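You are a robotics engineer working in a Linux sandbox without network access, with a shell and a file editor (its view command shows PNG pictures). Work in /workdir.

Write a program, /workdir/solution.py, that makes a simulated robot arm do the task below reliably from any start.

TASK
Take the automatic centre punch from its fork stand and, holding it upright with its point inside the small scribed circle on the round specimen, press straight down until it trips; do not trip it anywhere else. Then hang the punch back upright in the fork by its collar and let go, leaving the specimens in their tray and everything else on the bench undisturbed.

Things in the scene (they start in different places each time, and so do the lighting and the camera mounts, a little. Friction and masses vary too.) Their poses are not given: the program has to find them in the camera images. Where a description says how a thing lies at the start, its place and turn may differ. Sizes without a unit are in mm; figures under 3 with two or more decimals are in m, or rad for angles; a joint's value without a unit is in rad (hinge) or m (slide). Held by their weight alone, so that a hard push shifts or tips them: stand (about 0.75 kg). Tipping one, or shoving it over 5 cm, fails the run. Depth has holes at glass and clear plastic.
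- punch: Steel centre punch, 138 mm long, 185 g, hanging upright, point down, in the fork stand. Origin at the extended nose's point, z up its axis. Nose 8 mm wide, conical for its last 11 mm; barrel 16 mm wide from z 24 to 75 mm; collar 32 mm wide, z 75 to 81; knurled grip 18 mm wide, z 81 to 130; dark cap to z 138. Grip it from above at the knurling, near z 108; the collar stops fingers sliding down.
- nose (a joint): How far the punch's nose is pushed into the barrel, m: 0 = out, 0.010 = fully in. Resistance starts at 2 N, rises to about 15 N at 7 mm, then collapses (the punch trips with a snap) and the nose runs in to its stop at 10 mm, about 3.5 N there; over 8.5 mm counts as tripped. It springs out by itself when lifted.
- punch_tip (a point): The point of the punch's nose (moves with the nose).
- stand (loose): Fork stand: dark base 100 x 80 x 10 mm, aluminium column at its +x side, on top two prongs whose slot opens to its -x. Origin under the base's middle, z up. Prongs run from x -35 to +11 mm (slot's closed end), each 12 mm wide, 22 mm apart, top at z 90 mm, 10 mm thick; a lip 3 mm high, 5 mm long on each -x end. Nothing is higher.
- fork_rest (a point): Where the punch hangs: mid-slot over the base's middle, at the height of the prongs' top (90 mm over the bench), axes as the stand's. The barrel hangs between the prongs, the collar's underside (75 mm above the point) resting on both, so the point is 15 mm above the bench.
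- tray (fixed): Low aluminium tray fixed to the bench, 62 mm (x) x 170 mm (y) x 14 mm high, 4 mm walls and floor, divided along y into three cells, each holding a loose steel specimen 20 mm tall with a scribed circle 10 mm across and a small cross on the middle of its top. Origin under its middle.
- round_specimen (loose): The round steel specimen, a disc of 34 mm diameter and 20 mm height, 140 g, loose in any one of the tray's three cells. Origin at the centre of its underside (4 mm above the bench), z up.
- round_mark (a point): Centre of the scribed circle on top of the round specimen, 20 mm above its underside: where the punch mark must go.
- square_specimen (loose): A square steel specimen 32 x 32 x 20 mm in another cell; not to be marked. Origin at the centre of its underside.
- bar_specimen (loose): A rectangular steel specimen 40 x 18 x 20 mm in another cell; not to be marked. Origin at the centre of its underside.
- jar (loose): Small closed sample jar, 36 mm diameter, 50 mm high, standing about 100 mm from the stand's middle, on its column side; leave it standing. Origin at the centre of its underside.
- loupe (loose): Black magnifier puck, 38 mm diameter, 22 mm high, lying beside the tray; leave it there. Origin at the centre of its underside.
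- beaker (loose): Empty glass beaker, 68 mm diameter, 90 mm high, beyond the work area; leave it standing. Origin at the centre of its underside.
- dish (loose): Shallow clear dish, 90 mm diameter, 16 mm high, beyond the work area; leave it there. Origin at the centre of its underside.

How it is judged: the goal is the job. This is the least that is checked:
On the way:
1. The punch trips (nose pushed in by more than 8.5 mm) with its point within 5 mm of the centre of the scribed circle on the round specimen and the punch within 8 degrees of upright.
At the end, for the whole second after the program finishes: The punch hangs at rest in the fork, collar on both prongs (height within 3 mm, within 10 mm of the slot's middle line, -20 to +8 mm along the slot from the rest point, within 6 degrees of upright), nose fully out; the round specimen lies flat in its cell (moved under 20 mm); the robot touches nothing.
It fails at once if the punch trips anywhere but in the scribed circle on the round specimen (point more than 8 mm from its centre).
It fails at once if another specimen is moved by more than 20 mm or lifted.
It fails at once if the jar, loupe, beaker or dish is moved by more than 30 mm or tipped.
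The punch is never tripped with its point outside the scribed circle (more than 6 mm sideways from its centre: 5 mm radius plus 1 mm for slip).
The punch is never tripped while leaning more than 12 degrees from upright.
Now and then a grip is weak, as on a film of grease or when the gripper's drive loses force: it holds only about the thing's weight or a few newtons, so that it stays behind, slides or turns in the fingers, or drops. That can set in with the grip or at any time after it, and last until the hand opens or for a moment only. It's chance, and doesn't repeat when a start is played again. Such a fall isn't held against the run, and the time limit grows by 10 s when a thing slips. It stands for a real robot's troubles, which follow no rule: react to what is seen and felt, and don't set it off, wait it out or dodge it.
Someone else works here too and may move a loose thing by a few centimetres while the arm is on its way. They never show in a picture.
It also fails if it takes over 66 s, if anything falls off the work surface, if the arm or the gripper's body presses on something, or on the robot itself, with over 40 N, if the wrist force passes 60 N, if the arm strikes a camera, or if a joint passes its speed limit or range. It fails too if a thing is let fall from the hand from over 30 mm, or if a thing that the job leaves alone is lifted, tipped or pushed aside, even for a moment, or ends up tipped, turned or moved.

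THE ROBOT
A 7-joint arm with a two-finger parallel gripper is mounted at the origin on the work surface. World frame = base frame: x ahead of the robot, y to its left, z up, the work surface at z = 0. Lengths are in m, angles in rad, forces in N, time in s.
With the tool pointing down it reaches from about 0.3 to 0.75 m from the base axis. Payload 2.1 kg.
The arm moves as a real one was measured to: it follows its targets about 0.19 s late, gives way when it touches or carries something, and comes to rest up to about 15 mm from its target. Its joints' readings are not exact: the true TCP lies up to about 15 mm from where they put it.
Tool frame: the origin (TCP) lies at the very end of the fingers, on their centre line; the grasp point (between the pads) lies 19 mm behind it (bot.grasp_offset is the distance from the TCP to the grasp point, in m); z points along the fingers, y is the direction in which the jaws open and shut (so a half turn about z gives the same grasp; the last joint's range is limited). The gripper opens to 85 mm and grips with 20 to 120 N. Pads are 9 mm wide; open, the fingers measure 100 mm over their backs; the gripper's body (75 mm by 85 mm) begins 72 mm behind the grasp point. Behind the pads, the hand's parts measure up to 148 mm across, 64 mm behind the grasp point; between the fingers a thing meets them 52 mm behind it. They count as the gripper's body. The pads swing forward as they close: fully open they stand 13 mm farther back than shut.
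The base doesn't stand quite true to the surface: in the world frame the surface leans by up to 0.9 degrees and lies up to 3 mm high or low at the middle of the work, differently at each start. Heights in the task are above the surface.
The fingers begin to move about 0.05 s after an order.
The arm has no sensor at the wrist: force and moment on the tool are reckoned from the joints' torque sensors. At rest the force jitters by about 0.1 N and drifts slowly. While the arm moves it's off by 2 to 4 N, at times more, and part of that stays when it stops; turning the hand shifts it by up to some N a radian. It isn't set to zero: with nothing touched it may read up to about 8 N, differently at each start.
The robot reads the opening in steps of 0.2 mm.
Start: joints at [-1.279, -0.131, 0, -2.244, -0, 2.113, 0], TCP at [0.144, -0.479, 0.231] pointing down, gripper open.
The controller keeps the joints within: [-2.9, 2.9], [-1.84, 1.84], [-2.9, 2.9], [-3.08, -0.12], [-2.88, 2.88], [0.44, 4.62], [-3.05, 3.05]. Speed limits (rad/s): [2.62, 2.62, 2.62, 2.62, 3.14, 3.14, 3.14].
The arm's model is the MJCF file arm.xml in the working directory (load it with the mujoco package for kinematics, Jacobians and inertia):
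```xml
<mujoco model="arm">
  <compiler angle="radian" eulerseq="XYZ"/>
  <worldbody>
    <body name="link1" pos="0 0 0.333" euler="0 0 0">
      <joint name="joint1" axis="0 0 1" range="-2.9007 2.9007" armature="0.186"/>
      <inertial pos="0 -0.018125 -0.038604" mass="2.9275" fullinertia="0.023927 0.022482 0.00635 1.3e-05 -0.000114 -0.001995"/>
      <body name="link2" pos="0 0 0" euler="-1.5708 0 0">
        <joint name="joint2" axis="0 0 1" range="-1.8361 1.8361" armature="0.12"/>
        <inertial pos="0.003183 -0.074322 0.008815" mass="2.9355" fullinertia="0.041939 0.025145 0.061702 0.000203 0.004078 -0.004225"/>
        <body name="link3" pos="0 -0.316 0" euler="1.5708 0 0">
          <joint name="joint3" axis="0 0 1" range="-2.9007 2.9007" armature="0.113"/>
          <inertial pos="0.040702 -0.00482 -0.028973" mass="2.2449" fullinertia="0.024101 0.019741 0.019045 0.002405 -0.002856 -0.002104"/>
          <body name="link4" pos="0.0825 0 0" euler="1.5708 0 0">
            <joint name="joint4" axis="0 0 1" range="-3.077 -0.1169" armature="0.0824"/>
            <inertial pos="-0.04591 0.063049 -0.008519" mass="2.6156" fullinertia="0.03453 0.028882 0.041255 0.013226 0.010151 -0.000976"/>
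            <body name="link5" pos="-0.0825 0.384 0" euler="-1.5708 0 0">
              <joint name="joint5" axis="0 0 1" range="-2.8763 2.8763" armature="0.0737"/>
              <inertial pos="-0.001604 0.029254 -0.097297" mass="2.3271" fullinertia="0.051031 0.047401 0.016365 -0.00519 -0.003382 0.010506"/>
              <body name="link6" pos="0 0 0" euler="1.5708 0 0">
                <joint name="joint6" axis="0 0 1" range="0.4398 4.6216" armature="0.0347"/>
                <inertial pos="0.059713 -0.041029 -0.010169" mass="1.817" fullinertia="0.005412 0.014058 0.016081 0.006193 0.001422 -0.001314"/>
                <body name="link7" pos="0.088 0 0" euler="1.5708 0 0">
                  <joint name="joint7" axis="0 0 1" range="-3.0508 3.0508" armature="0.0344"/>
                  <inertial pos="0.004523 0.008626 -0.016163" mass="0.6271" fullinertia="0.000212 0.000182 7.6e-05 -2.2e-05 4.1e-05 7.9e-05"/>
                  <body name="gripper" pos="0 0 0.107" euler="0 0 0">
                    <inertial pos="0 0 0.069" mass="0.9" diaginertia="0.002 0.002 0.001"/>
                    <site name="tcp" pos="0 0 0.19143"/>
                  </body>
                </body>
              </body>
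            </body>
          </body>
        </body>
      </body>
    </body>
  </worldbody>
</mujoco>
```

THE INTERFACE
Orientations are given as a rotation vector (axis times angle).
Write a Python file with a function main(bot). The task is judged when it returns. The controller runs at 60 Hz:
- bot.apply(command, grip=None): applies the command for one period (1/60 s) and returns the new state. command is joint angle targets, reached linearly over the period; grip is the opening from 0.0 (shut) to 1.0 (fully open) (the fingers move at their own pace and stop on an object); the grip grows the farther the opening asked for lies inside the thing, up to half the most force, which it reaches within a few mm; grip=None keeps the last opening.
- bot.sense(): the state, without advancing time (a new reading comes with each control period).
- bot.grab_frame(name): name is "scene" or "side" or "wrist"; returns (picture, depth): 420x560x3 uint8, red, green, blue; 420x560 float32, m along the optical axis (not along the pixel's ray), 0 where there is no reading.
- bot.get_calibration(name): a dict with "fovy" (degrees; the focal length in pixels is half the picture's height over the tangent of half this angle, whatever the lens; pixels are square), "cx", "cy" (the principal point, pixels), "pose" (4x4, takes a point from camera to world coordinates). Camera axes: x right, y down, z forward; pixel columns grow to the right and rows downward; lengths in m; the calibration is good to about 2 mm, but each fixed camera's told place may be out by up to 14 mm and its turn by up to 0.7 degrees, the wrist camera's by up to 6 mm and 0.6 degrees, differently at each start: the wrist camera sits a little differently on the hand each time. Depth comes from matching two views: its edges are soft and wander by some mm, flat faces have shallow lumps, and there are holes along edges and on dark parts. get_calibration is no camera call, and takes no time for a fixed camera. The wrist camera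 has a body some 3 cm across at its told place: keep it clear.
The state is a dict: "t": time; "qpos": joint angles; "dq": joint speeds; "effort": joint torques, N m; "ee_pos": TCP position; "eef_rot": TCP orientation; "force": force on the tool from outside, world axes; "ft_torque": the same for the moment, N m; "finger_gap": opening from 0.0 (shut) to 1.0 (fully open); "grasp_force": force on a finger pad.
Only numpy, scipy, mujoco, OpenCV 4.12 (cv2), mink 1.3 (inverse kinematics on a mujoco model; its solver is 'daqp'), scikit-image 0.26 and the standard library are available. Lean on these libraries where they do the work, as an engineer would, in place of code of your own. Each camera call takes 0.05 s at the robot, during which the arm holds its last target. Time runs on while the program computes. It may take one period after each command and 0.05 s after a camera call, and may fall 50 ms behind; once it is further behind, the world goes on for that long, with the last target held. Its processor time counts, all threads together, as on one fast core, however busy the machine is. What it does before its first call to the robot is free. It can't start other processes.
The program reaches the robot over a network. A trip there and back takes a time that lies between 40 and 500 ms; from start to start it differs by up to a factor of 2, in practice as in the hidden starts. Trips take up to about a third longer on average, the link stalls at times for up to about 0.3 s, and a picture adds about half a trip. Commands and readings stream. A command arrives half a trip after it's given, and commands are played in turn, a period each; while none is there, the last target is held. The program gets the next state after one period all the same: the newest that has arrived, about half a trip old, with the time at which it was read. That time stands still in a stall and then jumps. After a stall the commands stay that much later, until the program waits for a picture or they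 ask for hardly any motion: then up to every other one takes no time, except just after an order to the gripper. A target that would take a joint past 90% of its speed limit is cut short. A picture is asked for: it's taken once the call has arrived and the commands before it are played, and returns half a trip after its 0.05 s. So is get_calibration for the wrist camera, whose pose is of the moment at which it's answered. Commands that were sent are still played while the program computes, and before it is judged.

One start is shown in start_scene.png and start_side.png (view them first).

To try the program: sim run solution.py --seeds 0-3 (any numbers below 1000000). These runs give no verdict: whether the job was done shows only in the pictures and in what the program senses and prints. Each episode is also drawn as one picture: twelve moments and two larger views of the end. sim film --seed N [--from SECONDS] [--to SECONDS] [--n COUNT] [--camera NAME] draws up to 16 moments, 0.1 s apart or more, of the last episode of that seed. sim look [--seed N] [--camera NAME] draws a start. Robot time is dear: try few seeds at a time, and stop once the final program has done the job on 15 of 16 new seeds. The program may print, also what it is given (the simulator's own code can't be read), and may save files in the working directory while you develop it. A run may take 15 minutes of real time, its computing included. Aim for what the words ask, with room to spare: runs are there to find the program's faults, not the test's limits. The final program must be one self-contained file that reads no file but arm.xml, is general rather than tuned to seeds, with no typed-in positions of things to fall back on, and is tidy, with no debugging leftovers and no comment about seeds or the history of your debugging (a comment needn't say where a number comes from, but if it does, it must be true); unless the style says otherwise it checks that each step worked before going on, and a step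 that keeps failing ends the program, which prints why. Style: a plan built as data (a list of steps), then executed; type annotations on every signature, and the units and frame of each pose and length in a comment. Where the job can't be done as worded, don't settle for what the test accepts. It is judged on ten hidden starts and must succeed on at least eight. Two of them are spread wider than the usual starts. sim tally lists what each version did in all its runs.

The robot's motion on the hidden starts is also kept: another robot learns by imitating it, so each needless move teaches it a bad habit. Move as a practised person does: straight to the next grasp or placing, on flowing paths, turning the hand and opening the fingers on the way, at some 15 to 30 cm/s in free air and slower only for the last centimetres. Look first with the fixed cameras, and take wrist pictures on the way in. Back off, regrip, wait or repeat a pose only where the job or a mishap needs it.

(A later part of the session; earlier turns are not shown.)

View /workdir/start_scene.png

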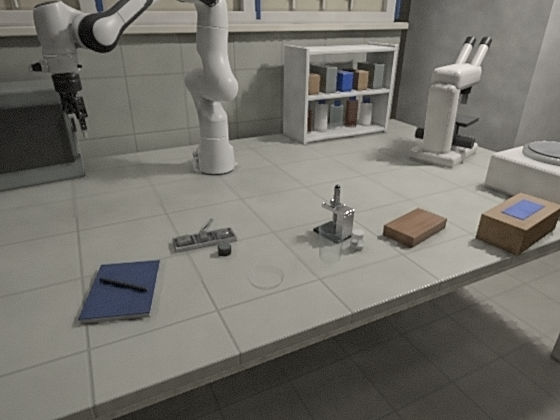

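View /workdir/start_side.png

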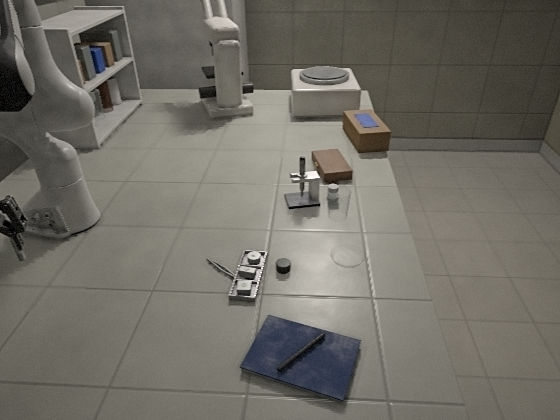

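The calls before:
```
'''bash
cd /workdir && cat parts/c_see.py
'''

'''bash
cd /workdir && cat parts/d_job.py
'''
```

```text
# ---------------------------------------------------------------- seeing

# Sizes from the task (m).
PAD_HALF_WIDTH, OPEN_PAD_SETBACK = 0.0045, 0.013
PUNCH_LENGTH, BARREL_END, COLLAR_UNDER, COLLAR_TOP = 0.138, 0.024, 0.075, 0.081  # z, punch
BARREL_RADIUS, COLLAR_RADIUS, KNURL_RADIUS = 0.008, 0.016, 0.009
GRIP_POINT = 0.108                                # z, punch
# Cylinders that make up the punch: (radius, z from, z to), punch frame.
PUNCH_PARTS = np.array([[0.004, 0.006, BARREL_END], [BARREL_RADIUS, BARREL_END, COLLAR_UNDER],
                        [COLLAR_RADIUS, COLLAR_UNDER, COLLAR_TOP], [KNURL_RADIUS, COLLAR_TOP, 0.135],
                        [0.006, 0.135, PUNCH_LENGTH]])
FORK_TOP = 0.090                                  # height
HANG_HEIGHT = FORK_TOP - COLLAR_UNDER             # height of the hanging punch's point
PRONG_TIP, SLOT_END, FORK_BACK = -0.035, 0.011, 0.045  # x, stand
SLOT_HALF, FORK_HALF = 0.011, 0.023               # y, stand
SPECIMEN_TOP, DISC_RADIUS, MARK_RADIUS = 0.024, 0.017, 0.005
ROUNDNESS = 0.0011                                # most four-fold waviness of a round outline
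MARK_CONTRAST = 0.03                              # least relative darkness of a scribed circle
REACH = (0.28, 0.78)                              # from the base axis
MAP_CELL, MAP_CORNER, MAP_SHAPE = 0.005, np.array([0.1, -0.65]), (160, 260)  # bench map, world xy


class Shot:
    """One picture with its depth, levelled on the bench that it shows."""

    def __init__(self, picture: Array, depth: Array, calibration: dict, camera: Array,
                 pivot: Array) -> None:
        """`camera` is the pose (world, m) believed so far; it is levelled about `pivot` (world, m)."""
        self.gray = cv2.cvtColor(picture, cv2.COLOR_RGB2GRAY).astype(np.float32)
        self.depth = depth
        self.focal = depth.shape[0] / 2 / np.tan(np.radians(calibration["fovy"]) / 2)  # pixels
        self.centre = np.array([calibration["cx"], calibration["cy"]])                 # pixels
        rows, columns = np.indices(depth.shape, dtype=np.float32)
        self.local = np.stack([(columns - calibration["cx"]) / self.focal * depth,
                               (rows - calibration["cy"]) / self.focal * depth, depth], -1)  # m, camera

        sample = transform(camera, self.local[::6, ::6][depth[::6, ::6] > 0.2])
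        sample = sample[(np.hypot(*sample[:, :2].T) < 0.9) & (np.abs(sample[:, 2]) < 0.06)]
        if len(sample) < 200:
            raise Failure("the bench is not in the picture")
        design = np.c_[sample[:, :2], np.ones(len(sample))]
        off_plane = sample[:, 2] - np.percentile(sample[:, 2], 35)
        for band in (0.015, 0.008, 0.005, 0.004, 0.003):
            inside = np.abs(off_plane) < band
            plane = np.linalg.lstsq(design[inside], sample[inside, 2], rcond=None)[0]
            off_plane = sample[:, 2] - design @ plane
        if np.hypot(*plane[:2]) > 0.08:
            raise Failure("the bench does not look level in the picture")
        self.level = turn_onto(np.array([-plane[0], -plane[1], 1.0]), UP)  # read -> true orientation
        fix = pose(self.level, pivot - self.level @ pivot)
        self.camera = fix @ camera                                         # world, m
        self.bench = float(np.median(transform(fix, sample[inside])[:, 2]))  # z, world
        self.points = transform(self.camera.astype(np.float32), self.local)  # m, world
        self.height = np.where(depth > 0, self.points[..., 2] - self.bench, np.nan).astype(np.float32)

    def pixels(self, points: Array) -> Array:
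        """Pixel (column, row) of world points (m)."""
        local = (points - self.camera[:3, 3]) @ self.camera[:3, :3]
        return local[..., :2] / local[..., 2:] * self.focal + self.centre

    def sample(self, image: Array, points: Array) -> Array:
        """Values of `image` where world points (m) fall; NaN outside the picture."""
        pixels = self.pixels(points).astype(np.float32)
        grid = pixels.reshape(-1, pixels.shape[-2], 2)
        return cv2.remap(image, grid, None, cv2.INTER_LINEAR, borderValue=np.nan).reshape(pixels.shape[:-1])

    def plan_grid(self, middle: Array, height: float, half: float, cell: float) -> Array:
        """World points (m) of a level square grid at `height` about `middle` (world xy)."""
        steps = np.arange(-round(half / cell), round(half / cell) + 1) * cell
        x, y = np.meshgrid(middle[0] + steps, middle[1] + steps, indexing="ij")
        return np.stack([x, y, np.full_like(x, self.bench + height)], -1)

    def surface(self) -> Array:
        """Mask of the pixels with depth that are not smeared across an outline."""
        kernel = np.ones((3, 3), np.uint8)
        far = cv2.dilate(self.depth, kernel)
        near = cv2.erode(np.where(self.depth > 0, self.depth, np.float32(9)), kernel)
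        return (self.depth > 0) & (far - near < 0.008)


def bench_map(shots: Sequence[Shot], low: float, high: float) -> tuple[Array, Array]:
    """Count and summed height (m) per map cell of the points with heights in (low, high)."""
    count, total = np.zeros(MAP_SHAPE), np.zeros(MAP_SHAPE)
    for shot in shots:
        chosen = (shot.height > low) & (shot.height < high)
        cells = np.floor((shot.points[chosen, :2] - MAP_CORNER) / MAP_CELL).astype(int)
        inside = ((cells >= 0) & (cells < MAP_SHAPE)).all(axis=1)
        index = np.ravel_multi_index(cells[inside].T, MAP_SHAPE)
        count += np.bincount(index, minlength=count.size).reshape(MAP_SHAPE)
        total += np.bincount(index, shot.height[chosen][inside], count.size).reshape(MAP_SHAPE)
    return count, total


MAP_XY = MAP_CORNER + MAP_CELL * (np.stack(np.indices(MAP_SHAPE), -1) + 0.5)  # m, world
IN_REACH = (np.linalg.norm(MAP_XY, axis=-1) > REACH[0]) & (np.linalg.norm(MAP_XY, axis=-1) < REACH[1])


def spot_stand(shots: Sequence[Shot]) -> Array:
    """Rough place (world xy, m) of the hanging punch: a small, lone, fork-high clump."""
    score = IN_REACH.astype(np.float32)
    for shot in shots:
        tall = bench_map([shot], 0.06, 0.15)[0]
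        taller = bench_map([shot], 0.17, 0.6)[0]
        score *= np.maximum(cv2.GaussianBlur(tall, (0, 0), 4)
                            - cv2.GaussianBlur(2 * tall + 3 * taller, (0, 0), 14), 0.02)
    if score.max() < 0.005:
        raise Failure("no stand in the fixed cameras' pictures")
    return MAP_XY[np.unravel_index(score.argmax(), MAP_SHAPE)]


def relief(shots: Sequence[Shot]) -> Array:
    """Smoothed height (m) per map cell; 0 where nothing was seen."""
    count, total = bench_map(shots, -0.02, 0.17)
    return cv2.GaussianBlur(total, (0, 0), 1) / (cv2.GaussianBlur(count, (0, 0), 1) + 0.01)


def spot_tray(height: Array, stand: Array) -> tuple[Array, float]:
    """Rough middle (world xy, m) and yaw (rad) of the tray: a low ridge with bare bench all round."""
    unlike_tray = np.minimum(np.abs(height - 0.016), 0.03).astype(np.float32)
    raised = np.clip(height, 0, 0.02).astype(np.float32)
    allowed = IN_REACH & (np.linalg.norm(MAP_XY - stand, axis=-1) > 0.1)
    offsets = MAP_CELL * (np.stack(np.indices((49, 49)), -1) - 24)
    best = (np.inf, stand, 0.0)
    for yaw in np.radians(np.arange(-90, 90, 12)):
        across, along = np.moveaxis(offsets @ about_z(yaw)[:2, :2], -1, 0)
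        ridge = (np.abs(across) < 0.02) & (np.abs(along) < 0.07)
        flanks = [(np.abs(across - side) < 0.015) & (np.abs(along) < 0.09) for side in (-0.06, 0.06)]
        ends = (np.abs(across) < 0.03) & (np.abs(np.abs(along) - 0.11) < 0.01)
        cost = (cv2.filter2D(unlike_tray, -1, ridge / ridge.sum())
                + 0.5 * cv2.filter2D(raised, -1, ends / ends.sum())
                + np.maximum(*[cv2.filter2D(raised, -1, flank / flank.sum()) for flank in flanks]))
        cost[~allowed] = np.inf
        if cost.min() < best[0]:
            best = (float(cost.min()), MAP_XY[np.unravel_index(cost.argmin(), MAP_SHAPE)], float(yaw))
    if best[0] > 0.018:
        raise Failure("no tray in the fixed cameras' pictures")
    return best[1], best[2]


def free_patch(height: Array, near: Array) -> Array:
    """Middle (world xy, m) of a bare patch of the `relief` in easy reach, close to `near` (world xy, m)."""
    clearance = MAP_CELL * ndimage.distance_transform_edt(cv2.GaussianBlur(height, (0, 0), 1.5) < 0.007)
    score = np.minimum(clearance, 0.13) - 0.1 * np.linalg.norm(MAP_XY - near, axis=-1)
    score[(np.abs(np.linalg.norm(MAP_XY, axis=-1) - 0.45) > 0.07) | (MAP_XY[..., 0] < 0.28)] = -np.inf
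    return MAP_XY[np.unravel_index(score.argmax(), MAP_SHAPE)]


def mount_error(shot: Shot, tcp: Array) -> Array:
    """How far (m, tool) the wrist camera sits from its told place, from the open pads' dark faces."""
    sides = box_grid([-1, 1], [-1, 1], np.linspace(0.002, 0.026, 7))
    ends = box_grid(np.linspace(-0.6, 0.6, 7), [-1, 1], [0])
    outline = np.r_[sides, ends] * [PAD_HALF_WIDTH, JAW_SPAN / 2, -1] - [0, 0, OPEN_PAD_SETBACK]  # m, tool
    outward = np.r_[sides * [1, 0, 0], np.tile([0, 0, 2], (len(ends), 1))]
    error = np.zeros(3)
    for span, steps, reach in ((0.009, 21, 0.0009), (0.0018, 11, 0.0004)):
        trials = box_grid(*[np.linspace(-span, span, steps)] * 3)
        trials = error + trials[np.linalg.norm(trials, axis=1) <= span]
        inner, outer = (shot.sample(shot.gray, transform(tcp, outline + side * outward - trials[:, None]))
                        for side in (-reach, reach))
        contrast = np.tanh(2 * (outer - inner) / (outer + inner + 1)).mean(axis=1)
        error = trials[contrast.argmax()]
    if contrast.max() < 0.05:
        raise Failure("the finger pads do not show in the wrist picture")
    return error


def fork_shape(points: Array) -> Array:
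    """+1 on the fork's top, -1 in its slot and just around it, 0 elsewhere (points: m, stand xy)."""
    x, y = points[..., 0], np.abs(points[..., 1])
    outline = np.max([PRONG_TIP - x, x - FORK_BACK, y - FORK_HALF], axis=0)
    outside = np.maximum(outline, np.minimum(SLOT_END - x, SLOT_HALF - y))
    return -np.clip(outside / 0.002, -1, 1) * np.clip((0.012 - outside) / 0.002, 0, 1)


def find_fork(shot: Shot, near: Array) -> Array:
    """Pose of the stand (world, m), from the fork's top within some cm of `near` (world xy, m)."""
    seen = np.where(np.abs(shot.height - FORK_TOP) < 0.0055, 1, np.where(shot.height < FORK_TOP, -1, 0))
    seen = np.where(np.isnan(shot.height), 0, seen).astype(np.float32)
    grid = shot.plan_grid(near, FORK_TOP, 0.14, 0.002)
    plan = np.nan_to_num(shot.sample(seen, grid))
    offsets = 0.002 * (np.stack(np.indices((65, 65)), -1) - 32)
    best = (-np.inf, np.zeros(3))
    for yaw in np.radians(np.arange(-180, 180, 10)):
        shape = fork_shape(offsets @ about_z(yaw)[:2, :2]).astype(np.float32)
        match = cv2.matchTemplate(plan, shape, cv2.TM_CCORR)
        row, column = np.unravel_index(match.argmax(), match.shape)
        if match.max() > best[0]:
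            best = (match.max(), np.r_[grid[row + 32, column + 32, :2], yaw])

    # For the fine fit, the prongs' sides must not count as top.
    fine = shot.plan_grid(best[1][:2], FORK_TOP, 0.064, 0.001)
    heights = shot.sample(shot.height, fine)
    heights = heights[np.abs(heights - FORK_TOP) < 0.0055]
    if len(heights) < 900:
        raise Failure("the fork is not where it was expected")
    seen[shot.height < np.median(heights) - 0.0018] = -1
    plan = np.nan_to_num(shot.sample(seen, fine))
    points, values = fine[plan != 0, :2], plan[plan != 0]

    def shape_at(place: Array) -> Array:
        return fork_shape((points - place[:2]) @ about_z(place[2])[:2, :2])

    band = shape_at(best[1]) != 0
    points, values = points[band], values[band]
    place = optimize.least_squares(lambda place: shape_at(place) - values, best[1],
                                   x_scale=[0.001, 0.001, 0.03], xtol=1e-4, max_nfev=15).x
    top = shape_at(place) > 0.5
    if (values[top] > 0).sum() < 900 or np.mean(shape_at(place) * values > 0) < 0.75:
        raise Failure("what shows at the fork's height does not have its shape")
    return pose(about_z(place[2]), [*place[:2], shot.bench])


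def punch_distance(points: Array) -> Array:
    """Signed distance (m) of points (m, punch frame) from the punch's surface."""
    radial = np.hypot(points[..., 0], points[..., 1])[..., None] - PUNCH_PARTS[:, 0]
    axial = np.maximum(PUNCH_PARTS[:, 1] - points[..., 2:], points[..., 2:] - PUNCH_PARTS[:, 2])
    outside = np.hypot(np.maximum(radial, 0), np.maximum(axial, 0))
    return (outside + np.minimum(np.maximum(radial, axial), 0)).min(axis=-1)


def find_hanging_punch(shot: Shot, around: Array, radius: float = 0.036) -> Array | None:
    """The point (world, m) of the punch if it hangs upright within `radius` (m) of `around` (world, m)."""
    near = shot.surface() & (np.linalg.norm(shot.points[..., :2] - around[:2], axis=-1) < radius)
    cap = near & (np.abs(shot.height - HANG_HEIGHT - PUNCH_LENGTH) < 0.004)
    if cap.sum() < 60:
        return None
    start = np.r_[np.median(shot.points[cap, :2], axis=0), shot.bench + HANG_HEIGHT]
    body = shot.points[near & (shot.height > FORK_TOP + 0.012)]
    body = body[np.abs(punch_distance(body - start)) < 0.004]
    return optimize.least_squares(lambda point: punch_distance(body - point), start,
                                  loss="cauchy", f_scale=0.0007, x_scale=0.001).x


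def find_mark(shot: Shot, near: Array, radius: float) -> Array | None:
    """Centre (world, m) of a scribed circle within `radius` (m) of `near` (world, m)."""
    angles = np.linspace(0, 2 * np.pi, 32, endpoint=False)
    ring = np.c_[np.cos(angles), np.sin(angles), np.zeros(32)]
    mark = np.r_[near[:2], shot.bench + SPECIMEN_TOP]
    for span, step in ((radius, 0.0006), (0.0008, 0.0002)):
        trials = mark + box_grid(*[np.arange(-span, span + step / 2, step)] * 2, [0.0])
        inner, line, outer = (shot.sample(shot.gray, trials[:, None] + ring * (MARK_RADIUS + beside))
                              for beside in (-0.0016, 0, 0.0016))
        around = np.minimum(inner, outer)
        on_top = np.abs(shot.sample(shot.height, trials[:, None] + ring * MARK_RADIUS) - SPECIMEN_TOP) < 0.004
        contrast = np.where(on_top, np.clip((around - line) / (around + 1), -0.15, 0.15), 0).mean(axis=1)
        mark = trials[contrast.argmax()]
    return mark if contrast.max() > MARK_CONTRAST else None


def find_disc(shot: Shot, tray: Array) -> Array:
    """Mark (world, m) of the round specimen in the tray at about `tray` (world, m)."""
    grid = shot.plan_grid(tray[:2, 3], SPECIMEN_TOP, 0.12, 0.001)
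    height = shot.sample(shot.height, grid)
    hidden = ndimage.binary_dilation(height > SPECIMEN_TOP + 0.008, iterations=3) | np.isnan(height)
    tops = ndimage.binary_fill_holes((height > SPECIMEN_TOP - 0.006) & ~hidden)
    tops = ndimage.binary_opening(tops, iterations=3)
    lower = ndimage.binary_dilation((height <= SPECIMEN_TOP - 0.006) & ~hidden)
    labels, count = ndimage.label(tops)
    best = (ROUNDNESS, None)
    for label in range(1, count + 1):
        blob = labels == label
        rim = grid[blob & lower, :2]
        if len(rim) < 50 or not 500 < blob.sum() < 1300:  # cells of 1 mm
            continue
        middle = optimize.least_squares(lambda at: np.linalg.norm(rim - at, axis=1) - DISC_RADIUS,
                                        grid[blob, :2].mean(axis=0), x_scale=0.001).x
        radii = np.linalg.norm(rim - middle, axis=1)
        # The square's corners make the radius rise and fall four times around the outline.
        angles = np.arctan2(*(rim - middle).T)
        waves = np.transpose([wave(n * angles) for n in (4, 1, 0) for wave in (np.cos, np.sin)])
        corners = np.hypot(*np.linalg.lstsq(waves, radii, rcond=None)[0][:2])
        if corners > best[0] or radii.std() > 0.002 or abs(radii.mean() - DISC_RADIUS) > 0.003:
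            continue
        # Glare can hide the circle. The outline then serves, if place and height rule out the loupe.
        mark = find_mark(shot, middle, 0.004)
        if (mark is None and abs((middle - tray[:2, 3]) @ tray[:2, 0]) < 0.04
                and abs(np.nanmedian(height[blob]) - SPECIMEN_TOP) < 0.0013):
            mark = np.r_[middle, shot.bench + SPECIMEN_TOP]
        if mark is not None:
            best = (corners, mark)
    if best[1] is None:
        raise Failure("the round specimen does not show in the tray")
    return best[1]


def in_jaws(x: float, z: float, pitch: float) -> Array:
    """Pose (tool, m) of a punch between the pads: its grip point at (x, z), turned by `pitch` (rad)."""
    sine, cosine = np.sin(pitch), np.cos(pitch)
    rotation = np.array([[-cosine, 0, -sine], [0, 1, 0], [sine, 0, -cosine]])
    return pose(rotation, np.array([x, 0, z]) - GRIP_POINT * rotation[:, 2])


def find_held_punch(shot: Shot, hand: Array, expected: Array) -> Array | None:
    """The punch's (x, z, pitch) as for `in_jaws`, sought around `expected`; `hand`: TCP pose (world, m)."""
    near = shot.surface() & (shot.depth < 0.33) & (shot.height > SPECIMEN_TOP + 0.005)
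    points = transform(np.linalg.inv(hand), shot.points[near])
    between_pads = (np.abs(points[:, 1]) < 0.006) & (points[:, 2] > -0.06)
    past_pads = (np.abs(points[:, 1]) < 0.014) & (points[:, 2] > 0.003)
    points = points[(between_pads | past_pads) & (np.abs(points[:, 0]) < 0.1)]
    if len(points) < 150:
        return None

    def distance(place: Array, some: Array) -> Array:
        punch = in_jaws(*place)
        return punch_distance((some - punch[:3, 3]) @ punch[:3, :3])

    def support(place: Array, some: Array, width: float) -> float:
        return float(np.exp(-(distance(place, some) / width) ** 2).sum())

    def refine(place: Array) -> Array:
        for band, some in ((0.005, points[::4]), (0.002, points[::2])):
            close = some[np.abs(distance(place, some)) < band]
            if len(close) >= 30:
                place = optimize.least_squares(distance, place, args=(close,), loss="cauchy", f_scale=0.0007,
                                               x_scale=[0.001, 0.001, 0.02], xtol=1e-4, max_nfev=10).x
        return place

    pitches, slides = box_grid(expected[2] + np.radians(np.arange(-24, 25, 6)),
                               np.arange(-0.012, 0.046, 0.004)).T
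    trials = np.c_[slides * np.sin(pitches), -0.015 + slides * np.cos(pitches), pitches]
    likeliest = max(trials, key=lambda trial: support(trial, points[::len(points) // 120], 0.0025))
    place = max(refine(expected), refine(likeliest), key=lambda fit: support(fit, points, 0.001))
    return place if support(place, points, 0.001) > 100 else None


def lying(place: Array) -> Array:
    """Pose (world, m) of a punch from its collar's middle (x, y, z) and its axis' yaw and rise (rad)."""
    rotation = Rotation.from_euler("yz", [np.pi / 2 - place[4], place[3]]).as_matrix()
    return pose(rotation, place[:3] - (COLLAR_UNDER + COLLAR_TOP) / 2 * rotation[:, 2])


def find_lying_punch(shot: Shot, near: Array, radius: float) -> Array | None:
    """Pose (world, m) of the punch lying with its collar within `radius` (m) of `near` (world xy, m)."""
    low = shot.surface() & (shot.height < 0.075)
    height = cv2.GaussianBlur(np.where(low, shot.height, np.float32(0)), (0, 0), 1)
    peaks = shot.points[low & (height > 0.022) & (height == cv2.dilate(height, np.ones((13, 13))))]
    peaks = peaks[np.linalg.norm(peaks[:, :2] - near, axis=1) < radius]
    if len(peaks) == 0:
        return None

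    # Try each peak as the collar's rim: the punch's back must run through it, with lower ground beside it.
    back = np.array([[-top, 0, z] for top, start, end in PUNCH_PARTS[:4]
                     for z in np.arange(start + 0.003, end, 0.006)])                   # m, punch
    beside = np.r_[box_grid([0], [-0.018, 0.018], [0.03, 0.045, 0.06, 0.1, 0.115, 0.13]), [[0, 0, 0.148]]]
    attitudes = box_grid(np.radians(np.arange(0, 360, 8)), np.radians(np.arange(-24, 25, 6)))
    frames = [lying(np.r_[0, 0, -COLLAR_RADIUS, attitude]) for attitude in attitudes]
    backs, besides = (np.array([transform(frame, part) for frame in frames]) for part in (back, beside))
    starts = []
    for peak in peaks:
        above = shot.sample(shot.height, peak + backs) - (peak[2] + backs[..., 2] - shot.bench)
        below = shot.sample(shot.height, peak + besides) < peak[2] + besides[..., 2] - shot.bench + 0.002
        score = np.nan_to_num(np.exp(-(above / 0.005) ** 2)).mean(axis=1) * below.mean(axis=1)
        starts.append((score.max(), np.r_[peak - COLLAR_RADIUS * UP, attitudes[score.argmax()]]))

    def local(place: Array, some: Array) -> Array:
        punch = lying(place)
        return (some - punch[:3, 3]) @ punch[:3, :3]

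    raised = shot.points[low & (shot.height > 0.002)]
    places = [place for _, place in sorted(starts, key=lambda start: -start[0])[:2]]
    places += [np.r_[place[:3], place[3] + np.pi, -place[4]] for place in places]
    best = (0.7, None)
    for place in places:
        around = raised[np.linalg.norm(raised - place[:3], axis=1) < 0.09]
        for band in (0.006, 0.003):
            close = around[np.abs(punch_distance(local(place, around))) < band]
            if len(close) < 100:
                break
            place = optimize.least_squares(lambda trial: punch_distance(local(trial, close)), place,
                                           loss="cauchy", f_scale=0.001, xtol=1e-4, max_nfev=10,
                                           x_scale=[0.001, 0.001, 0.001, 0.02, 0.02]).x
        points = local(place, around)
        distance = punch_distance(points)
        skin = points[np.abs(distance) < 0.0015]
        slices = np.histogram(skin[:, 2], 12, (0.012, 0.132))[0]
        has_collar = (np.hypot(*skin[:, :2].T) > 0.012).sum() >= 10
        nose = min(1.0, ((skin[:, 2] > 0.006) & (skin[:, 2] < 0.018)).sum() / 20)
        if has_collar and (slices >= 8).sum() >= 10:
            score = np.exp(-(distance[distance < 0.003] / 0.001) ** 2).mean() + 0.2 * nose
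            best = max(best, (score, lying(place)), key=lambda fit: fit[0])
    return best[1]
```

```text
# ---------------------------------------------------------------- the job

PUNCH_WEIGHT = 1.8                # N
CARRY_HEIGHT = 0.045              # m, height of the point on the way: clear of the tray and the loupe
HOVER_HEIGHT = 0.188              # m, height of the TCP when it looks at the hanging punch
SEAT = -0.006                     # m, stand x at which the punch is hung
READY_OPENING = 0.05              # m, around the hanging punch
PICK_OPENING = 0.032              # m, around a lying one
EMPTY_GAP = 0.012                 # m, below which the jaws do not hold the knurling
FIRM_GRIP = 35.0                  # N on a pad
BUMP_FORCE = 11.0                 # N, lasting change of force that stops a move close to things
TRIPPED_FORCE = 20.5              # N, more than the nose bears before it trips
NOSE_TRAVEL = 0.010               # m
MOST_SPIN = 2.85                  # rad, of tool x away from the outward direction
FAST, BRISK, NEAR, GENTLE = 0.3, 0.25, 0.14, 0.06  # m/s


class Job:
    """The robot and what has been found out about the bench."""

    def __init__(self, bot: Any) -> None:
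        self.bot, self.arm = bot, Arm(bot)
        self.tries = 0                    # failures in a row of the step at hand
        self.marked = False
        self.calibration: dict = {}       # of the wrist camera
        self.mount = np.eye(4)            # wrist camera pose, tool, m
        self.shot: Shot | None = None     # the newest wrist picture
        self.level = np.eye(3)            # turns the hand's read orientation into its true one
        self.bench = 0.0                  # m, world z of the bench near the hand
        self.yaw = 0.0                    # rad, world direction of tool x
        self.relief = np.zeros(MAP_SHAPE)  # m, heights on the bench at the start
        self.stand = np.eye(4)            # stand pose, world, m
        self.tray = np.eye(4)             # tray pose, world, m
        self.mark = np.zeros(3)           # m, world
        self.loose = np.eye(4)            # pose of the punch while it is not in the hand, world, m
        self.held = np.zeros(3)           # x, z (m, tool) and pitch (rad) of the punch, see in_jaws

    @property
    def hand(self) -> Array:
        """TCP pose (world, m) with its orientation levelled on the bench."""
        return pose(self.level @ self.arm.tcp[:3, :3], self.arm.tcp[:3, 3])

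    @property
    def tip(self) -> Array:
        """The held punch's point (m, tool)."""
        return in_jaws(*self.held)[:3, 3]

    @property
    def point(self) -> Array:
        """The held punch's point (m, world)."""
        return transform(self.hand, self.tip)

    def look(self) -> Shot:
        """Take a wrist picture with the arm at rest."""
        for _ in range(5):
            picture, depth = self.bot.grab_frame("wrist")
            self.arm.state = self.bot.sense()
            if np.abs(self.arm.state["dq"]).max() < 0.06:
                tcp = self.arm.tcp
                self.shot = Shot(picture, depth, self.calibration, tcp @ self.mount, tcp[:3, 3])
                self.level, self.bench = self.shot.level, self.shot.bench
                return self.shot
            self.arm.hold(0.2)
        raise Failure("the arm does not come to rest")

    def look_holding(self) -> tuple[Shot, float]:
        """Take a wrist picture and update `held`; also gives how far (m) the point has moved in the hand."""
        shot, before = self.look(), self.tip
        self.check_held()
        place = find_held_punch(shot, self.hand, self.held)
        if place is None:
            raise BadGrip("the punch does not show between the fingers")
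        if abs(place[2] - self.held[2]) < np.radians(2.3):  # within the scatter of the fit
            place[2] = self.held[2]
        self.held = place
        return shot, float(np.linalg.norm(self.tip - before))

    def face(self, low: float, high: float, where: Array) -> None:
        """Choose the least turn that puts tool x between two directions (rad) at `where` (world, m)."""
        middle, outward = (low + high) / 2, azimuth(where)
        yaw = middle + np.clip(wrap(self.yaw - middle), low - middle, high - middle)
        self.yaw = outward + np.clip(wrap(yaw - outward + np.pi / 2) - np.pi / 2, -MOST_SPIN, MOST_SPIN)

    def hand_at(self, position: Array, speed: float, rotation: Array | None = None) -> Waypoint:
        """Waypoint with the TCP at `position` (world, m); fingers down unless `rotation` (world) is given."""
        rotation = pointing_down(self.yaw) if rotation is None else rotation
        return Waypoint(pose(self.level.T @ rotation, position), speed)

    def point_at(self, position: Array, speed: float) -> Waypoint:
        """Waypoint with the held punch upright and its point at `position` (world, m)."""
        rotation = pointing_down(self.yaw) @ Rotation.from_euler("y", -self.held[2]).as_matrix()
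        return self.hand_at(position - rotation @ self.tip, speed, rotation)

    def at_height(self, position: Array, height: float) -> Array:
        """The world point (m) at `height` (m) over `position` (world, m)."""
        return np.r_[position[:2], self.bench + height]

    def over_bench(self, position: Array) -> Array:
        """A TCP position (world, m) high over `position` (world, m), kept to where the hand turns freely."""
        return within(self.at_height(position, 0.225), 0.38, 0.62)

    def in_stand(self, position: Array) -> Array:
        """A world point (m) in the stand's frame."""
        return transform(np.linalg.inv(self.stand), position)

    def in_slot(self) -> bool:
        """Whether the held punch's barrel is between the prongs."""
        x, y, z = self.in_stand(self.point)
        return PRONG_TIP < x < SLOT_END and abs(y) < SLOT_HALF and z < FORK_TOP - BARREL_END

    def check_held(self) -> None:
        """Raise if the jaws have closed past the knurling."""
        if self.arm.gap < EMPTY_GAP:
            self.loose = self.hand @ in_jaws(*self.held)
            raise (BackInFork if self.in_slot() else Dropped)("the punch has left the fingers")

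    def guard(self, holding: bool) -> Callable[[], None]:
        """A watch for `Arm.move` that stops at a bump and, if `holding`, at the loss of the punch."""
        start, recent = self.arm.state["force"].copy(), deque([0.0], maxlen=6)

        def watch() -> None:
            if holding:
                self.check_held()
            recent.append(np.linalg.norm(self.arm.state["force"] - start))
            if min(recent) > BUMP_FORCE:
                raise Failure("the hand has run into something")
        return watch

    def close_jaws(self) -> None:
        """Close until the pads press or meet, then check that the knurling is between them."""
        self.arm.work_jaws(0.0, lambda: self.arm.state["grasp_force"] > FIRM_GRIP or self.arm.gap < EMPTY_GAP)
        if not EMPTY_GAP < self.arm.gap < 2 * KNURL_RADIUS + 0.003:
            raise Failure(f"the jaws closed to {1000 * self.arm.gap:.1f} mm, not on the knurling")

    def round_stand(self, far: Array) -> list[Array]:
        """Points (world, m) that lead from the slot's mouth to `far` (world, m) clear of stand and jar."""
        goal = self.in_stand(far)[:2]
        side = np.copysign(1, goal[1])
        route = [np.array([-0.075, 0.0])]
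        for corner in ([-0.068, 0.062 * side], [0.12, 0.08 * side]):
            line = np.linspace(route[-1], goal, 80)
            if np.hypot(line[:, 0] - np.clip(line[:, 0], -0.018, 0.11), line[:, 1]).min() > 0.055:
                break
            route.append(np.array(corner))
        return [transform(self.stand, [*place, CARRY_HEIGHT]) for place in route[1:]]

    def face_tray(self, where: Array) -> None:
        """Turn so that the row of specimens will pass beside the fingers in the wrist picture."""
        along = azimuth(self.tray[:, 0]) - np.pi / 2
        self.face(along - np.radians(50), along - np.radians(8), where)

    def sight_hanging_punch(self, shot: Shot) -> bool:
        """Update the stand's pose from `shot`, and the punch's if it hangs there."""
        self.stand = find_fork(shot, self.stand[:2, 3])
        point = find_hanging_punch(shot, self.stand[:3, 3])
        if point is not None:
            self.loose = pose(np.eye(3), point)
        return point is not None

    def hover_over_stand(self, opening: float) -> None:
        """Bring the empty hand, jaws at `opening` (m), to where the fork shows in front of the fingers."""
        here = self.arm.goal[:3, 3]
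        view = self.at_height(self.stand[:3, 3], HOVER_HEIGHT)
        view += pointing_down(self.yaw) @ [0.012 + 0.02 * self.tries, 0, -0.03 * self.tries]
        clear = Waypoint(pose(self.arm.goal[:3, :3], [*here[:2], max(here[2], view[2] - 0.02)]), 0.2)
        self.arm.move([clear, *self.arm.swing(clear.tcp, self.hand_at(view, FAST))], opening)


def survey(job: Job) -> None:
    """Find stand and tray with the fixed cameras, and the wrist camera's true place on the hand."""
    frames, times = [], [job.bot.sense()["t"]]
    for name in ("scene", "side"):
        frames.append((*job.bot.grab_frame(name), job.bot.get_calibration(name)))
        times.append(job.bot.sense()["t"])
    job.arm.delay_ticks = round(np.diff(times).min() / DT) + 1
    job.calibration = job.bot.get_calibration("wrist")
    job.mount = np.linalg.inv(job.arm.tcp) @ job.calibration["pose"]
    error = mount_error(job.look(), job.hand)
    job.mount[:3, 3] += error
    job.level, job.bench, job.yaw = np.eye(3), 0.0, azimuth(job.hand[:, 0])

    shots = [Shot(picture, depth, told, told["pose"], np.array([np.mean(REACH), 0, 0]))
             for picture, depth, told in frames]
    stand = spot_stand(shots)
    job.relief = relief(shots)
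    tray, yaw = spot_tray(job.relief, stand)
    job.stand, job.tray = pose(np.eye(3), [*stand, 0]), pose(about_z(yaw), [*tray, 0])


def go_to_punch(job: Job) -> None:
    """Move over the stand and find the hanging punch with the wrist camera."""
    job.face_tray(job.stand[:3, 3])
    job.hover_over_stand(JAW_SPAN)
    if not job.sight_hanging_punch(job.look()):
        raise Failure("the punch does not show in the fork")


def grip(job: Job) -> None:
    """Come down on the punch and close on its knurling."""
    job.held = np.array([0.0, -job.bot.grasp_offset, 0.0])
    point = job.loose[:3, 3]
    job.arm.move([job.point_at(point + 0.06 * UP, NEAR), job.point_at(point + 0.015 * UP, NEAR),
                  job.point_at(point, GENTLE)], READY_OPENING, job.guard(holding=False))
    point = find_hanging_punch(job.look(), point, 0.018)
    if point is None:
        raise Failure("the punch is not between the fingers")
    job.stand[:3, 3] += point - job.loose[:3, 3]
    job.loose = pose(np.eye(3), point)
    job.arm.move([job.point_at(point, GENTLE)], 0.028)  # the narrow pads must meet the knurling's middle
    job.arm.line_up(np.zeros(3), 0.001)
    job.close_jaws()
    job.held[2] = np.arcsin(-job.hand[2, 0])
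    if job.arm.state["grasp_force"] < FIRM_GRIP:
        raise BadGrip("the gripper has no force")


def lift(job: Job) -> None:
    """Raise the collar clear of the lips and see that the punch has come along."""
    job.arm.push, job.arm.push_at = PUNCH_WEIGHT * UP, job.tip
    job.arm.move([job.point_at(job.at_height(job.loose[:3, 3], CARRY_HEIGHT), NEAR)],
                 watch=job.check_held)
    slip = job.look_holding()[1]
    if slip > 0.006 or job.arm.state["grasp_force"] < FIRM_GRIP:
        raise BadGrip(f"the grip is weak, the punch is {1000 * slip:.0f} mm out of place")


def carry_to_tray(job: Job) -> None:
    """Leave the fork by its open end, stop beside the tray and pick out the round specimen."""
    job.face_tray(job.tray[:3, 3])
    view = transform(job.tray, [-0.06, 0, 0]) + pointing_down(job.yaw) @ [0.015 + 0.04 * job.tries, 0, 0]
    view = within(job.at_height(view, CARRY_HEIGHT), NEAREST, np.inf)
    route = [job.point_at(view, BRISK)]
    if job.in_slot():
        mouth = transform(job.stand, [-0.07, job.in_stand(job.point)[1], CARRY_HEIGHT])
        route = [job.point_at(mouth, NEAR), *(job.point_at(via, BRISK) for via in job.round_stand(view)),
                 *route]
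    job.arm.move(route, watch=job.check_held)
    job.mark = find_disc(job.look_holding()[0], job.tray)


def aim(job: Job) -> None:
    """Hold the point over the scribed circle, a little past it so that it shows, and find its centre."""
    view = job.mark + pointing_down(job.yaw) @ [0.007, 0, -0.022]
    route = [job.point_at(view, 0.18)]
    if job.point[2] < view[2] - 0.008:
        route.insert(0, job.point_at(np.r_[job.point[:2], view[2]], NEAR))
    job.arm.move(route, watch=job.check_held)
    shot = job.look_holding()[0]
    if abs(job.held[2]) > np.radians(15):
        raise BadGrip("the punch has turned in the fingers")
    mark = find_mark(shot, job.mark, 0.012)
    mark = find_disc(shot, job.tray) if mark is None else mark
    if np.linalg.norm(mark - job.mark) > 0.02:
        raise Failure("the round specimen is not under the point")
    job.mark = mark


def press(job: Job) -> None:
    """Set the point on the mark and press until the punch has tripped."""
    arm, clearance = job.arm, 0.003
    halfway = (job.point[2] - job.mark[2] + clearance) / 2
    arm.move([job.point_at(job.mark + halfway * UP, GENTLE), job.point_at(job.mark + clearance * UP, 0.04)],
             watch=job.guard(holding=True))
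    arm.line_up(job.tip, 0.0012)
    arm.push_at = job.tip
    touch = arm.goal[2, 3] - clearance                # m, world z of the TCP when the point touches
    unloaded, goal, push, loads = arm.state["force"][2], arm.goal.copy(), 0.0, [0.0] * 3
    while min(loads[-3:]) < TRIPPED_FORCE and len(loads) < 5 / DT:
        # The goal follows the hand down if the fingers slide; the push leads the load by a little only.
        goal[2, 3] = max(goal[2, 3] - 0.02 * DT, min(touch - NOSE_TRAVEL, arm.tcp[2, 3]))
        if goal[2, 3] < touch:
            push = max(push, min(push + 22 * DT, loads[-1] + 10, TRIPPED_FORCE + 7))
        arm.push = (PUNCH_WEIGHT - push) * UP
        arm.tick(goal.copy(), learn=False)
        loads.append(arm.state["force"][2] - unloaded)
        job.check_held()
    travel = touch - arm.tcp[2, 3]
    job.marked = min(loads[-3:]) >= TRIPPED_FORCE and travel > 0.0075
    print(f"pressed {1000 * travel:.1f} mm with {loads[-1]:.0f} N")

    slid = travel > NOSE_TRAVEL + 0.0065
    for left in np.linspace(push, 9 if slid else 0, 12):
        arm.push = (PUNCH_WEIGHT - left) * UP
        arm.tick(arm.goal, learn=False)
    if slid:
        renew_grip_on_collar(job)
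    if not job.marked:
        raise Failure("the punch did not trip")


def renew_grip_on_collar(job: Job) -> None:
    """The fingers have slid down to the collar: open and close them while they steady the punch on it."""
    print("the fingers slid while pressing; gripping afresh")
    arm = job.arm
    arm.work_jaws(0.024, lambda: arm.gap > 0.023)
    job.close_jaws()
    job.held[1] = COLLAR_TOP - GRIP_POINT
    arm.push = PUNCH_WEIGHT * UP


def carry_to_fork(job: Job) -> None:
    """Bring the punch in front of the slot and find the fork again."""
    local, along = job.in_stand(job.point), azimuth(job.stand[:, 0])
    if job.in_slot():
        return
    slanted = abs(job.held[2]) > np.radians(30)  # the camera is then lower, so look from higher up
    view = transform(job.stand, [-0.08 - 0.015 * job.tries, np.clip(local[1], -0.025, 0.01),
                                 CARRY_HEIGHT + 0.03 * slanted])
    route = []
    if local[2] > FORK_TOP:
        route = descent_to_fork(job, view)
    else:
        if local[2] < CARRY_HEIGHT - 0.004:
            route.append(job.point_at(job.at_height(job.point, CARRY_HEIGHT + 0.004), NEAR))
        if not slanted:  # turn so that the fork shows beside the fingers
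            job.face(along - np.radians(135), along - np.radians(95), view)
        route += [job.point_at(via, BRISK) for via in reversed(job.round_stand(job.point))]
    job.arm.move([*route, job.point_at(view, BRISK)], watch=job.check_held)
    stand = find_fork(job.look_holding()[0], job.stand[:2, 3])
    # If the stand has not moved, its pose as seen from the grip is the more exact one.
    shift = np.linalg.norm(stand[:3, 3] - job.stand[:3, 3])
    if slanted or shift > 0.005 or abs(wrap(azimuth(stand[:, 0]) - along)) > np.radians(4):
        job.stand = stand


def descent_to_fork(job: Job, view: Array) -> list[Waypoint]:
    """Route of a punch held high and aslant to above `view` (world, m), with a turn that reaches the seat."""
    def strain(yaw: float) -> float:
        wrist = job.stand[:3, 3] - 0.22 * pointing_down(yaw)[:, 0]
        return abs(np.hypot(*wrist[:2]) - np.mean(REACH))

    turns = azimuth(job.stand[:, 0]) + np.radians([-110, -90, -70, -50, 50, 70, 90, 110])
    for yaw in sorted(turns, key=strain):
        job.yaw = yaw
        route = job.arm.swing(job.arm.goal, job.point_at(job.at_height(view, FORK_TOP + 0.025), BRISK))
        seat = transform(job.stand, [0.01, 0, HANG_HEIGHT])
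        if job.arm.can_follow([*route, job.point_at(view, BRISK), job.point_at(seat, NEAR)]):
            return route
    raise Failure("the slanted hand cannot reach the fork")


def hang(job: Job) -> None:
    """Slide the barrel into the slot, over the lips, and set the collar down on the prongs."""
    x, y, _ = job.in_stand(job.point)
    if x > -0.012 and abs(y) < SLOT_HALF:
        way = [(x, y, -0.002, GENTLE)]
    else:
        way = [(-0.058, 0, 0.024, NEAR), (-0.04, 0, 0.019, 0.08), (SEAT, 0, 0.006, 0.09)]
        way = [place for place in way if place[0] > x or abs(y) > SLOT_HALF] + [(SEAT, 0, -0.002, 0.025)]
    job.arm.move([job.point_at(transform(job.stand, [along, beside, HANG_HEIGHT + above]), speed)
                  for along, beside, above, speed in way], watch=job.guard(holding=True))
    job.arm.push = np.zeros(3)
    job.arm.line_up(job.tip, 0.004)


def back_out(job: Job) -> None:
    """Draw the punch back out of the slot, clear of the lips."""
    x, y, _ = job.in_stand(job.point)
    job.arm.push = PUNCH_WEIGHT * UP
    job.arm.move([job.point_at(transform(job.stand, [along, y, CARRY_HEIGHT]), NEAR) for along in (x, -0.08)],
                 watch=job.check_held)


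def let_go(job: Job) -> None:
    """Open the jaws and rise clear of the punch."""
    job.arm.push = np.zeros(3)
    job.arm.work_jaws(READY_OPENING, lambda: job.arm.gap > 0.025)
    if job.arm.gap <= 0.025:
        raise Failure("the jaws do not open")
    if not job.marked:
        job.face_tray(job.stand[:3, 3])
    job.hover_over_stand(READY_OPENING)


def check_fork(job: Job) -> None:
    """See that the punch hangs at its rest."""
    if not job.sight_hanging_punch(job.look()):
        job.loose = job.stand.copy()
        raise Dropped("the punch does not hang in the fork")
    x, y, z = job.in_stand(job.loose[:3, 3]) - HANG_HEIGHT * UP
    print(f"the punch hangs at {1000 * x:.1f}, {1000 * y:.1f}, {1000 * z:.1f} mm from its rest")
    if job.marked and not (-0.016 < x < 0.007 and abs(y) < 0.006 and abs(z) < 0.002):
        raise BadlyHung("the punch hangs out of place")


def search(job: Job) -> None:
    """Look down from above for the dropped punch: where it was last known first, then to either side."""
    arm = job.arm
    arm.push = np.zeros(3)
    job.yaw = azimuth(arm.goal[:3, 1]) + np.pi / 2
    view = transform(job.loose, [0, 0, COLLAR_TOP])
    view = job.over_bench(view + pointing_down(job.yaw) @ [(0.04, -0.12, 0.2, 0.04)[job.tries], 0, 0])
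    above = pose(arm.goal[:3, :3], arm.goal[:3, 3] + max(job.bench + 0.2 - arm.goal[2, 3], 0) * UP)
    arm.move([Waypoint(above, BRISK), *arm.swing(above, job.hand_at(view, BRISK))], PICK_OPENING)
    for _ in range(10):
        punch, before = find_lying_punch(job.look(), view[:2], 0.35), job.loose
        if punch is None and find_hanging_punch(job.shot, job.stand[:3, 3]) is not None:
            raise BackInFork("the punch has fallen into the fork")
        if punch is None:
            raise Failure("the dropped punch does not show")
        job.loose = punch
        if np.linalg.norm(transform(punch - before, [[0, 0, 0], [0, 0, PUNCH_LENGTH]]), axis=1).max() < 0.005:
            return
    raise Failure("the dropped punch keeps rolling")


def lying_grasp(job: Job, slant: float, along: float, depth: float) -> Array:
    """TCP pose (world, m) on the lying punch at `along` (m, punch z), `slant` (rad) off its axis.

    The fingers reach `depth` (m) past the axis, or as far as the bench lets them. A slanted hand
    leans toward the cap; one square to the axis takes the nearer of the two turns that fit.
    """
    spot, axis = transform(job.loose, [0, 0, along]), job.loose[:3, 2]
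    outward = azimuth(spot)
    spin, lean = wrap(azimuth(axis) - outward), np.pi / 2 - slant - np.arcsin(axis[2])
    if slant == np.pi / 2 and abs(spin) > np.pi / 2:
        spin, lean = wrap(spin + np.pi), -lean
    rotation = (pointing_down(outward + np.clip(spin, -MOST_SPIN, MOST_SPIN))
                @ Rotation.from_euler("y", -lean).as_matrix())
    room = spot[2] - job.bench - 0.002 - PAD_HALF_WIDTH * abs(np.sin(lean))
    return pose(rotation, spot + min(depth, room / np.cos(lean)) * rotation[:, 2])


def clutter(job: Job) -> Array:
    """Points (world, m) on and inside the things around the lying punch in the newest picture."""
    shot = job.shot
    points = shot.points[shot.surface() & (shot.height > 0.005) & (shot.height < 0.15)]
    points = points[np.linalg.norm(points - job.loose[:3, 3], axis=1) < 0.35]
    points = points[punch_distance(transform(np.linalg.inv(job.loose), points)) > 0.005]
    return np.concatenate([np.c_[points[:, :2], job.bench + part * (points[:, 2] - job.bench)]
                           for part in (1.0, 0.7, 0.4)])


def in_the_way(points: Array, grasp: Array) -> int:
    """How many `points` (world, m) lie where the hand passes on its way in to `grasp` (world, m)."""
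    x, y, z = transform(np.linalg.inv(grasp), points).T
    fingers = (z < 0) & (np.abs(x) < 0.006 - 0.2 * z) & (np.abs(y) < PICK_OPENING / 2 + 0.008 - 0.25 * z)
    body = (z < -0.05) & (np.abs(x) < np.where(z < -0.08, 0.05, 0.025)) & (np.abs(y) < 0.075)
    return int((fingers | body).sum())


def reach_for_dropped(job: Job, choices: Array) -> tuple[Array, list[Waypoint]]:
    """The freest of `choices` (rows of `lying_grasp` arguments) in reach, and the route to just before it."""
    points = clutter(job)
    blocked = np.array([in_the_way(points, lying_grasp(job, *choice)) for choice in choices])
    for index in np.argsort(blocked // 10, kind="stable"):
        if blocked[index] > 80:
            break
        grasp = lying_grasp(job, *choices[index])
        ready, rotation = transform(grasp, [0, 0, -0.06]), grasp[:3, :3]
        route = [*job.arm.swing(job.arm.goal, job.hand_at(job.at_height(ready, 0.18), BRISK, rotation)),
                 job.hand_at(ready, 0.2, rotation)]
        if job.arm.can_follow([*route, job.hand_at(grasp[:3, 3], NEAR, rotation)]):
            return choices[index], route
    raise Failure("there is no free way to the dropped punch")


def grip_dropped(job: Job, choices: Array) -> Array:
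    """Close on the lying punch with one of `choices` (see above); gives the TCP pose (world, m)."""
    arm = job.arm
    choice, route = reach_for_dropped(job, choices)
    arm.move(route, PICK_OPENING)
    punch = find_lying_punch(job.look(), transform(job.loose, [0, 0, COLLAR_TOP])[:2], 0.03)
    if punch is None or punch[:3, 2] @ job.loose[:3, 2] < 0.97:
        raise Dropped("the punch has rolled on")
    job.loose = punch
    grasp = lying_grasp(job, *choice)
    rotation = grasp[:3, :3]
    if rotation[:, 0] @ job.hand[:3, 0] < 0:
        rotation = rotation @ about_z(np.pi)
    try:
        arm.move([job.hand_at(transform(grasp, [0, 0, -0.025]), 0.1, rotation),
                  job.hand_at(grasp[:3, 3], 0.04, rotation)], watch=job.guard(holding=False))
        arm.line_up(np.zeros(3), 0.003)
        job.close_jaws()
    except Failure as failure:
        raise Dropped(str(failure)) from failure
    grasp = pose(rotation, grasp[:3, 3])
    in_hand = np.linalg.inv(grasp) @ job.loose
    x, _, z = transform(in_hand, [0, 0, GRIP_POINT])
    job.held = np.array([x, z, np.arctan2(-in_hand[0, 2], -in_hand[2, 2])])
    job.yaw = azimuth(rotation[:, 0])
    arm.push, arm.push_at = PUNCH_WEIGHT * UP, np.zeros(3)
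    return grasp


def pick_up(job: Job) -> None:
    """Take the lying punch with the hand slanted toward its cap, so that it can be hung up again."""
    grasp = grip_dropped(job, box_grid(np.radians([45, 50]), [0.112, 0.122, 0.102], [0.012, 0.007]))
    clear = job.hand_at(job.at_height(grasp[:3, 3], 0.14), 0.2, grasp[:3, :3])
    job.arm.move([clear, *job.arm.swing(clear.tcp, job.hand_at(job.over_bench(grasp[:3, 3]), BRISK))],
                 watch=job.check_held)
    job.look_holding()


def shift_dropped(job: Job) -> None:
    """Lay the punch on bare bench with its cap to the side, where the slanted hand can get at it."""
    grasp = grip_dropped(job, box_grid([np.pi / 2], [0.092, 0.104, 0.064, 0.116], [0.012, 0.007]))
    patch = free_patch(job.relief, grasp[:2, 3])
    side = np.copysign(1, wrap(azimuth(job.loose[:, 2]) - azimuth(grasp[:3, 3])))
    laid = lying(np.r_[job.at_height(patch, COLLAR_RADIUS), azimuth(patch) + side * np.radians(80), 0])
    pitch = Rotation.from_euler("y", -job.held[2]).as_matrix()
    rotation = pointing_down(azimuth(laid[:, 2]) + (np.pi if job.held[2] > 0 else 0))
    rotation = rotation @ Rotation.from_euler("y", np.copysign(np.pi / 2, job.held[2])).as_matrix() @ pitch
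    spot = laid[:3, 3] - rotation @ job.tip
    clear = job.hand_at(job.at_height(grasp[:3, 3], 0.14), 0.2, grasp[:3, :3])
    job.arm.move([clear, *job.arm.swing(clear.tcp, job.hand_at(job.at_height(spot, 0.14), BRISK, rotation)),
                  job.hand_at(spot + 0.03 * UP, 0.2, rotation), job.hand_at(spot - 0.002 * UP, 0.04, rotation)],
                 watch=job.check_held)
    job.arm.push, job.loose = np.zeros(3), laid
    job.arm.work_jaws(PICK_OPENING, lambda: job.arm.gap > 0.025)


# ---------------------------------------------------------------- the plan

@dataclass(frozen=True)
class Step:
    """An action that checks its own result, and the actions to go through before it is tried again."""
    action: Callable[[Job], None]
    before_retry: tuple[Callable[[Job], None], ...] = ()


TAKE = [Step(grip, (let_go, check_fork)), Step(lift)]
MARK = [Step(carry_to_tray), Step(aim, (carry_to_tray,)), Step(press, (aim,))]
PUT_BACK = [Step(carry_to_fork), Step(hang, (back_out, carry_to_fork)), Step(let_go), Step(check_fork)]
PLAN = [Step(survey), Step(go_to_punch), *TAKE, *MARK, *PUT_BACK]

# Each remedy leaves the punch hanging in the fork, from where the job starts over if it is still to do.
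REMEDIES = {
    BadGrip: PUT_BACK,
    Dropped: [Step(search), Step(pick_up, (shift_dropped, search)), *PUT_BACK],
    BackInFork: [Step(let_go), Step(check_fork)],
    BadlyHung: [*TAKE, *PUT_BACK],
}
MOST_TRIES = 4


def main(bot: Any) -> None:
    """Work through the plan; a step that keeps failing ends the program."""
    job, todo, failures, in_a_row = Job(bot), list(PLAN), Counter(), Counter()
    while todo:
        step = todo.pop(0)
        name = step.action.__name__
        job.tries = in_a_row[name]
        try:
            step.action(job)
            in_a_row[name] = 0
        except Failure as failure:
            failures[name] += 1
            in_a_row[name] += 1
            print(f"{job.arm.state['t']:.1f} s, {name}: {failure}")
            if failures[name] >= MOST_TRIES:
                print(f"giving up: {name} keeps failing")
                return
            if type(failure) in REMEDIES:
                todo = REMEDIES[type(failure)] + ([] if job.marked else TAKE + MARK + PUT_BACK)
            else:
                todo = [*map(Step, step.before_retry), step, *todo]
    print(f"{job.arm.state['t']:.1f} s, done: the specimen is marked and the punch hangs in its fork")
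```

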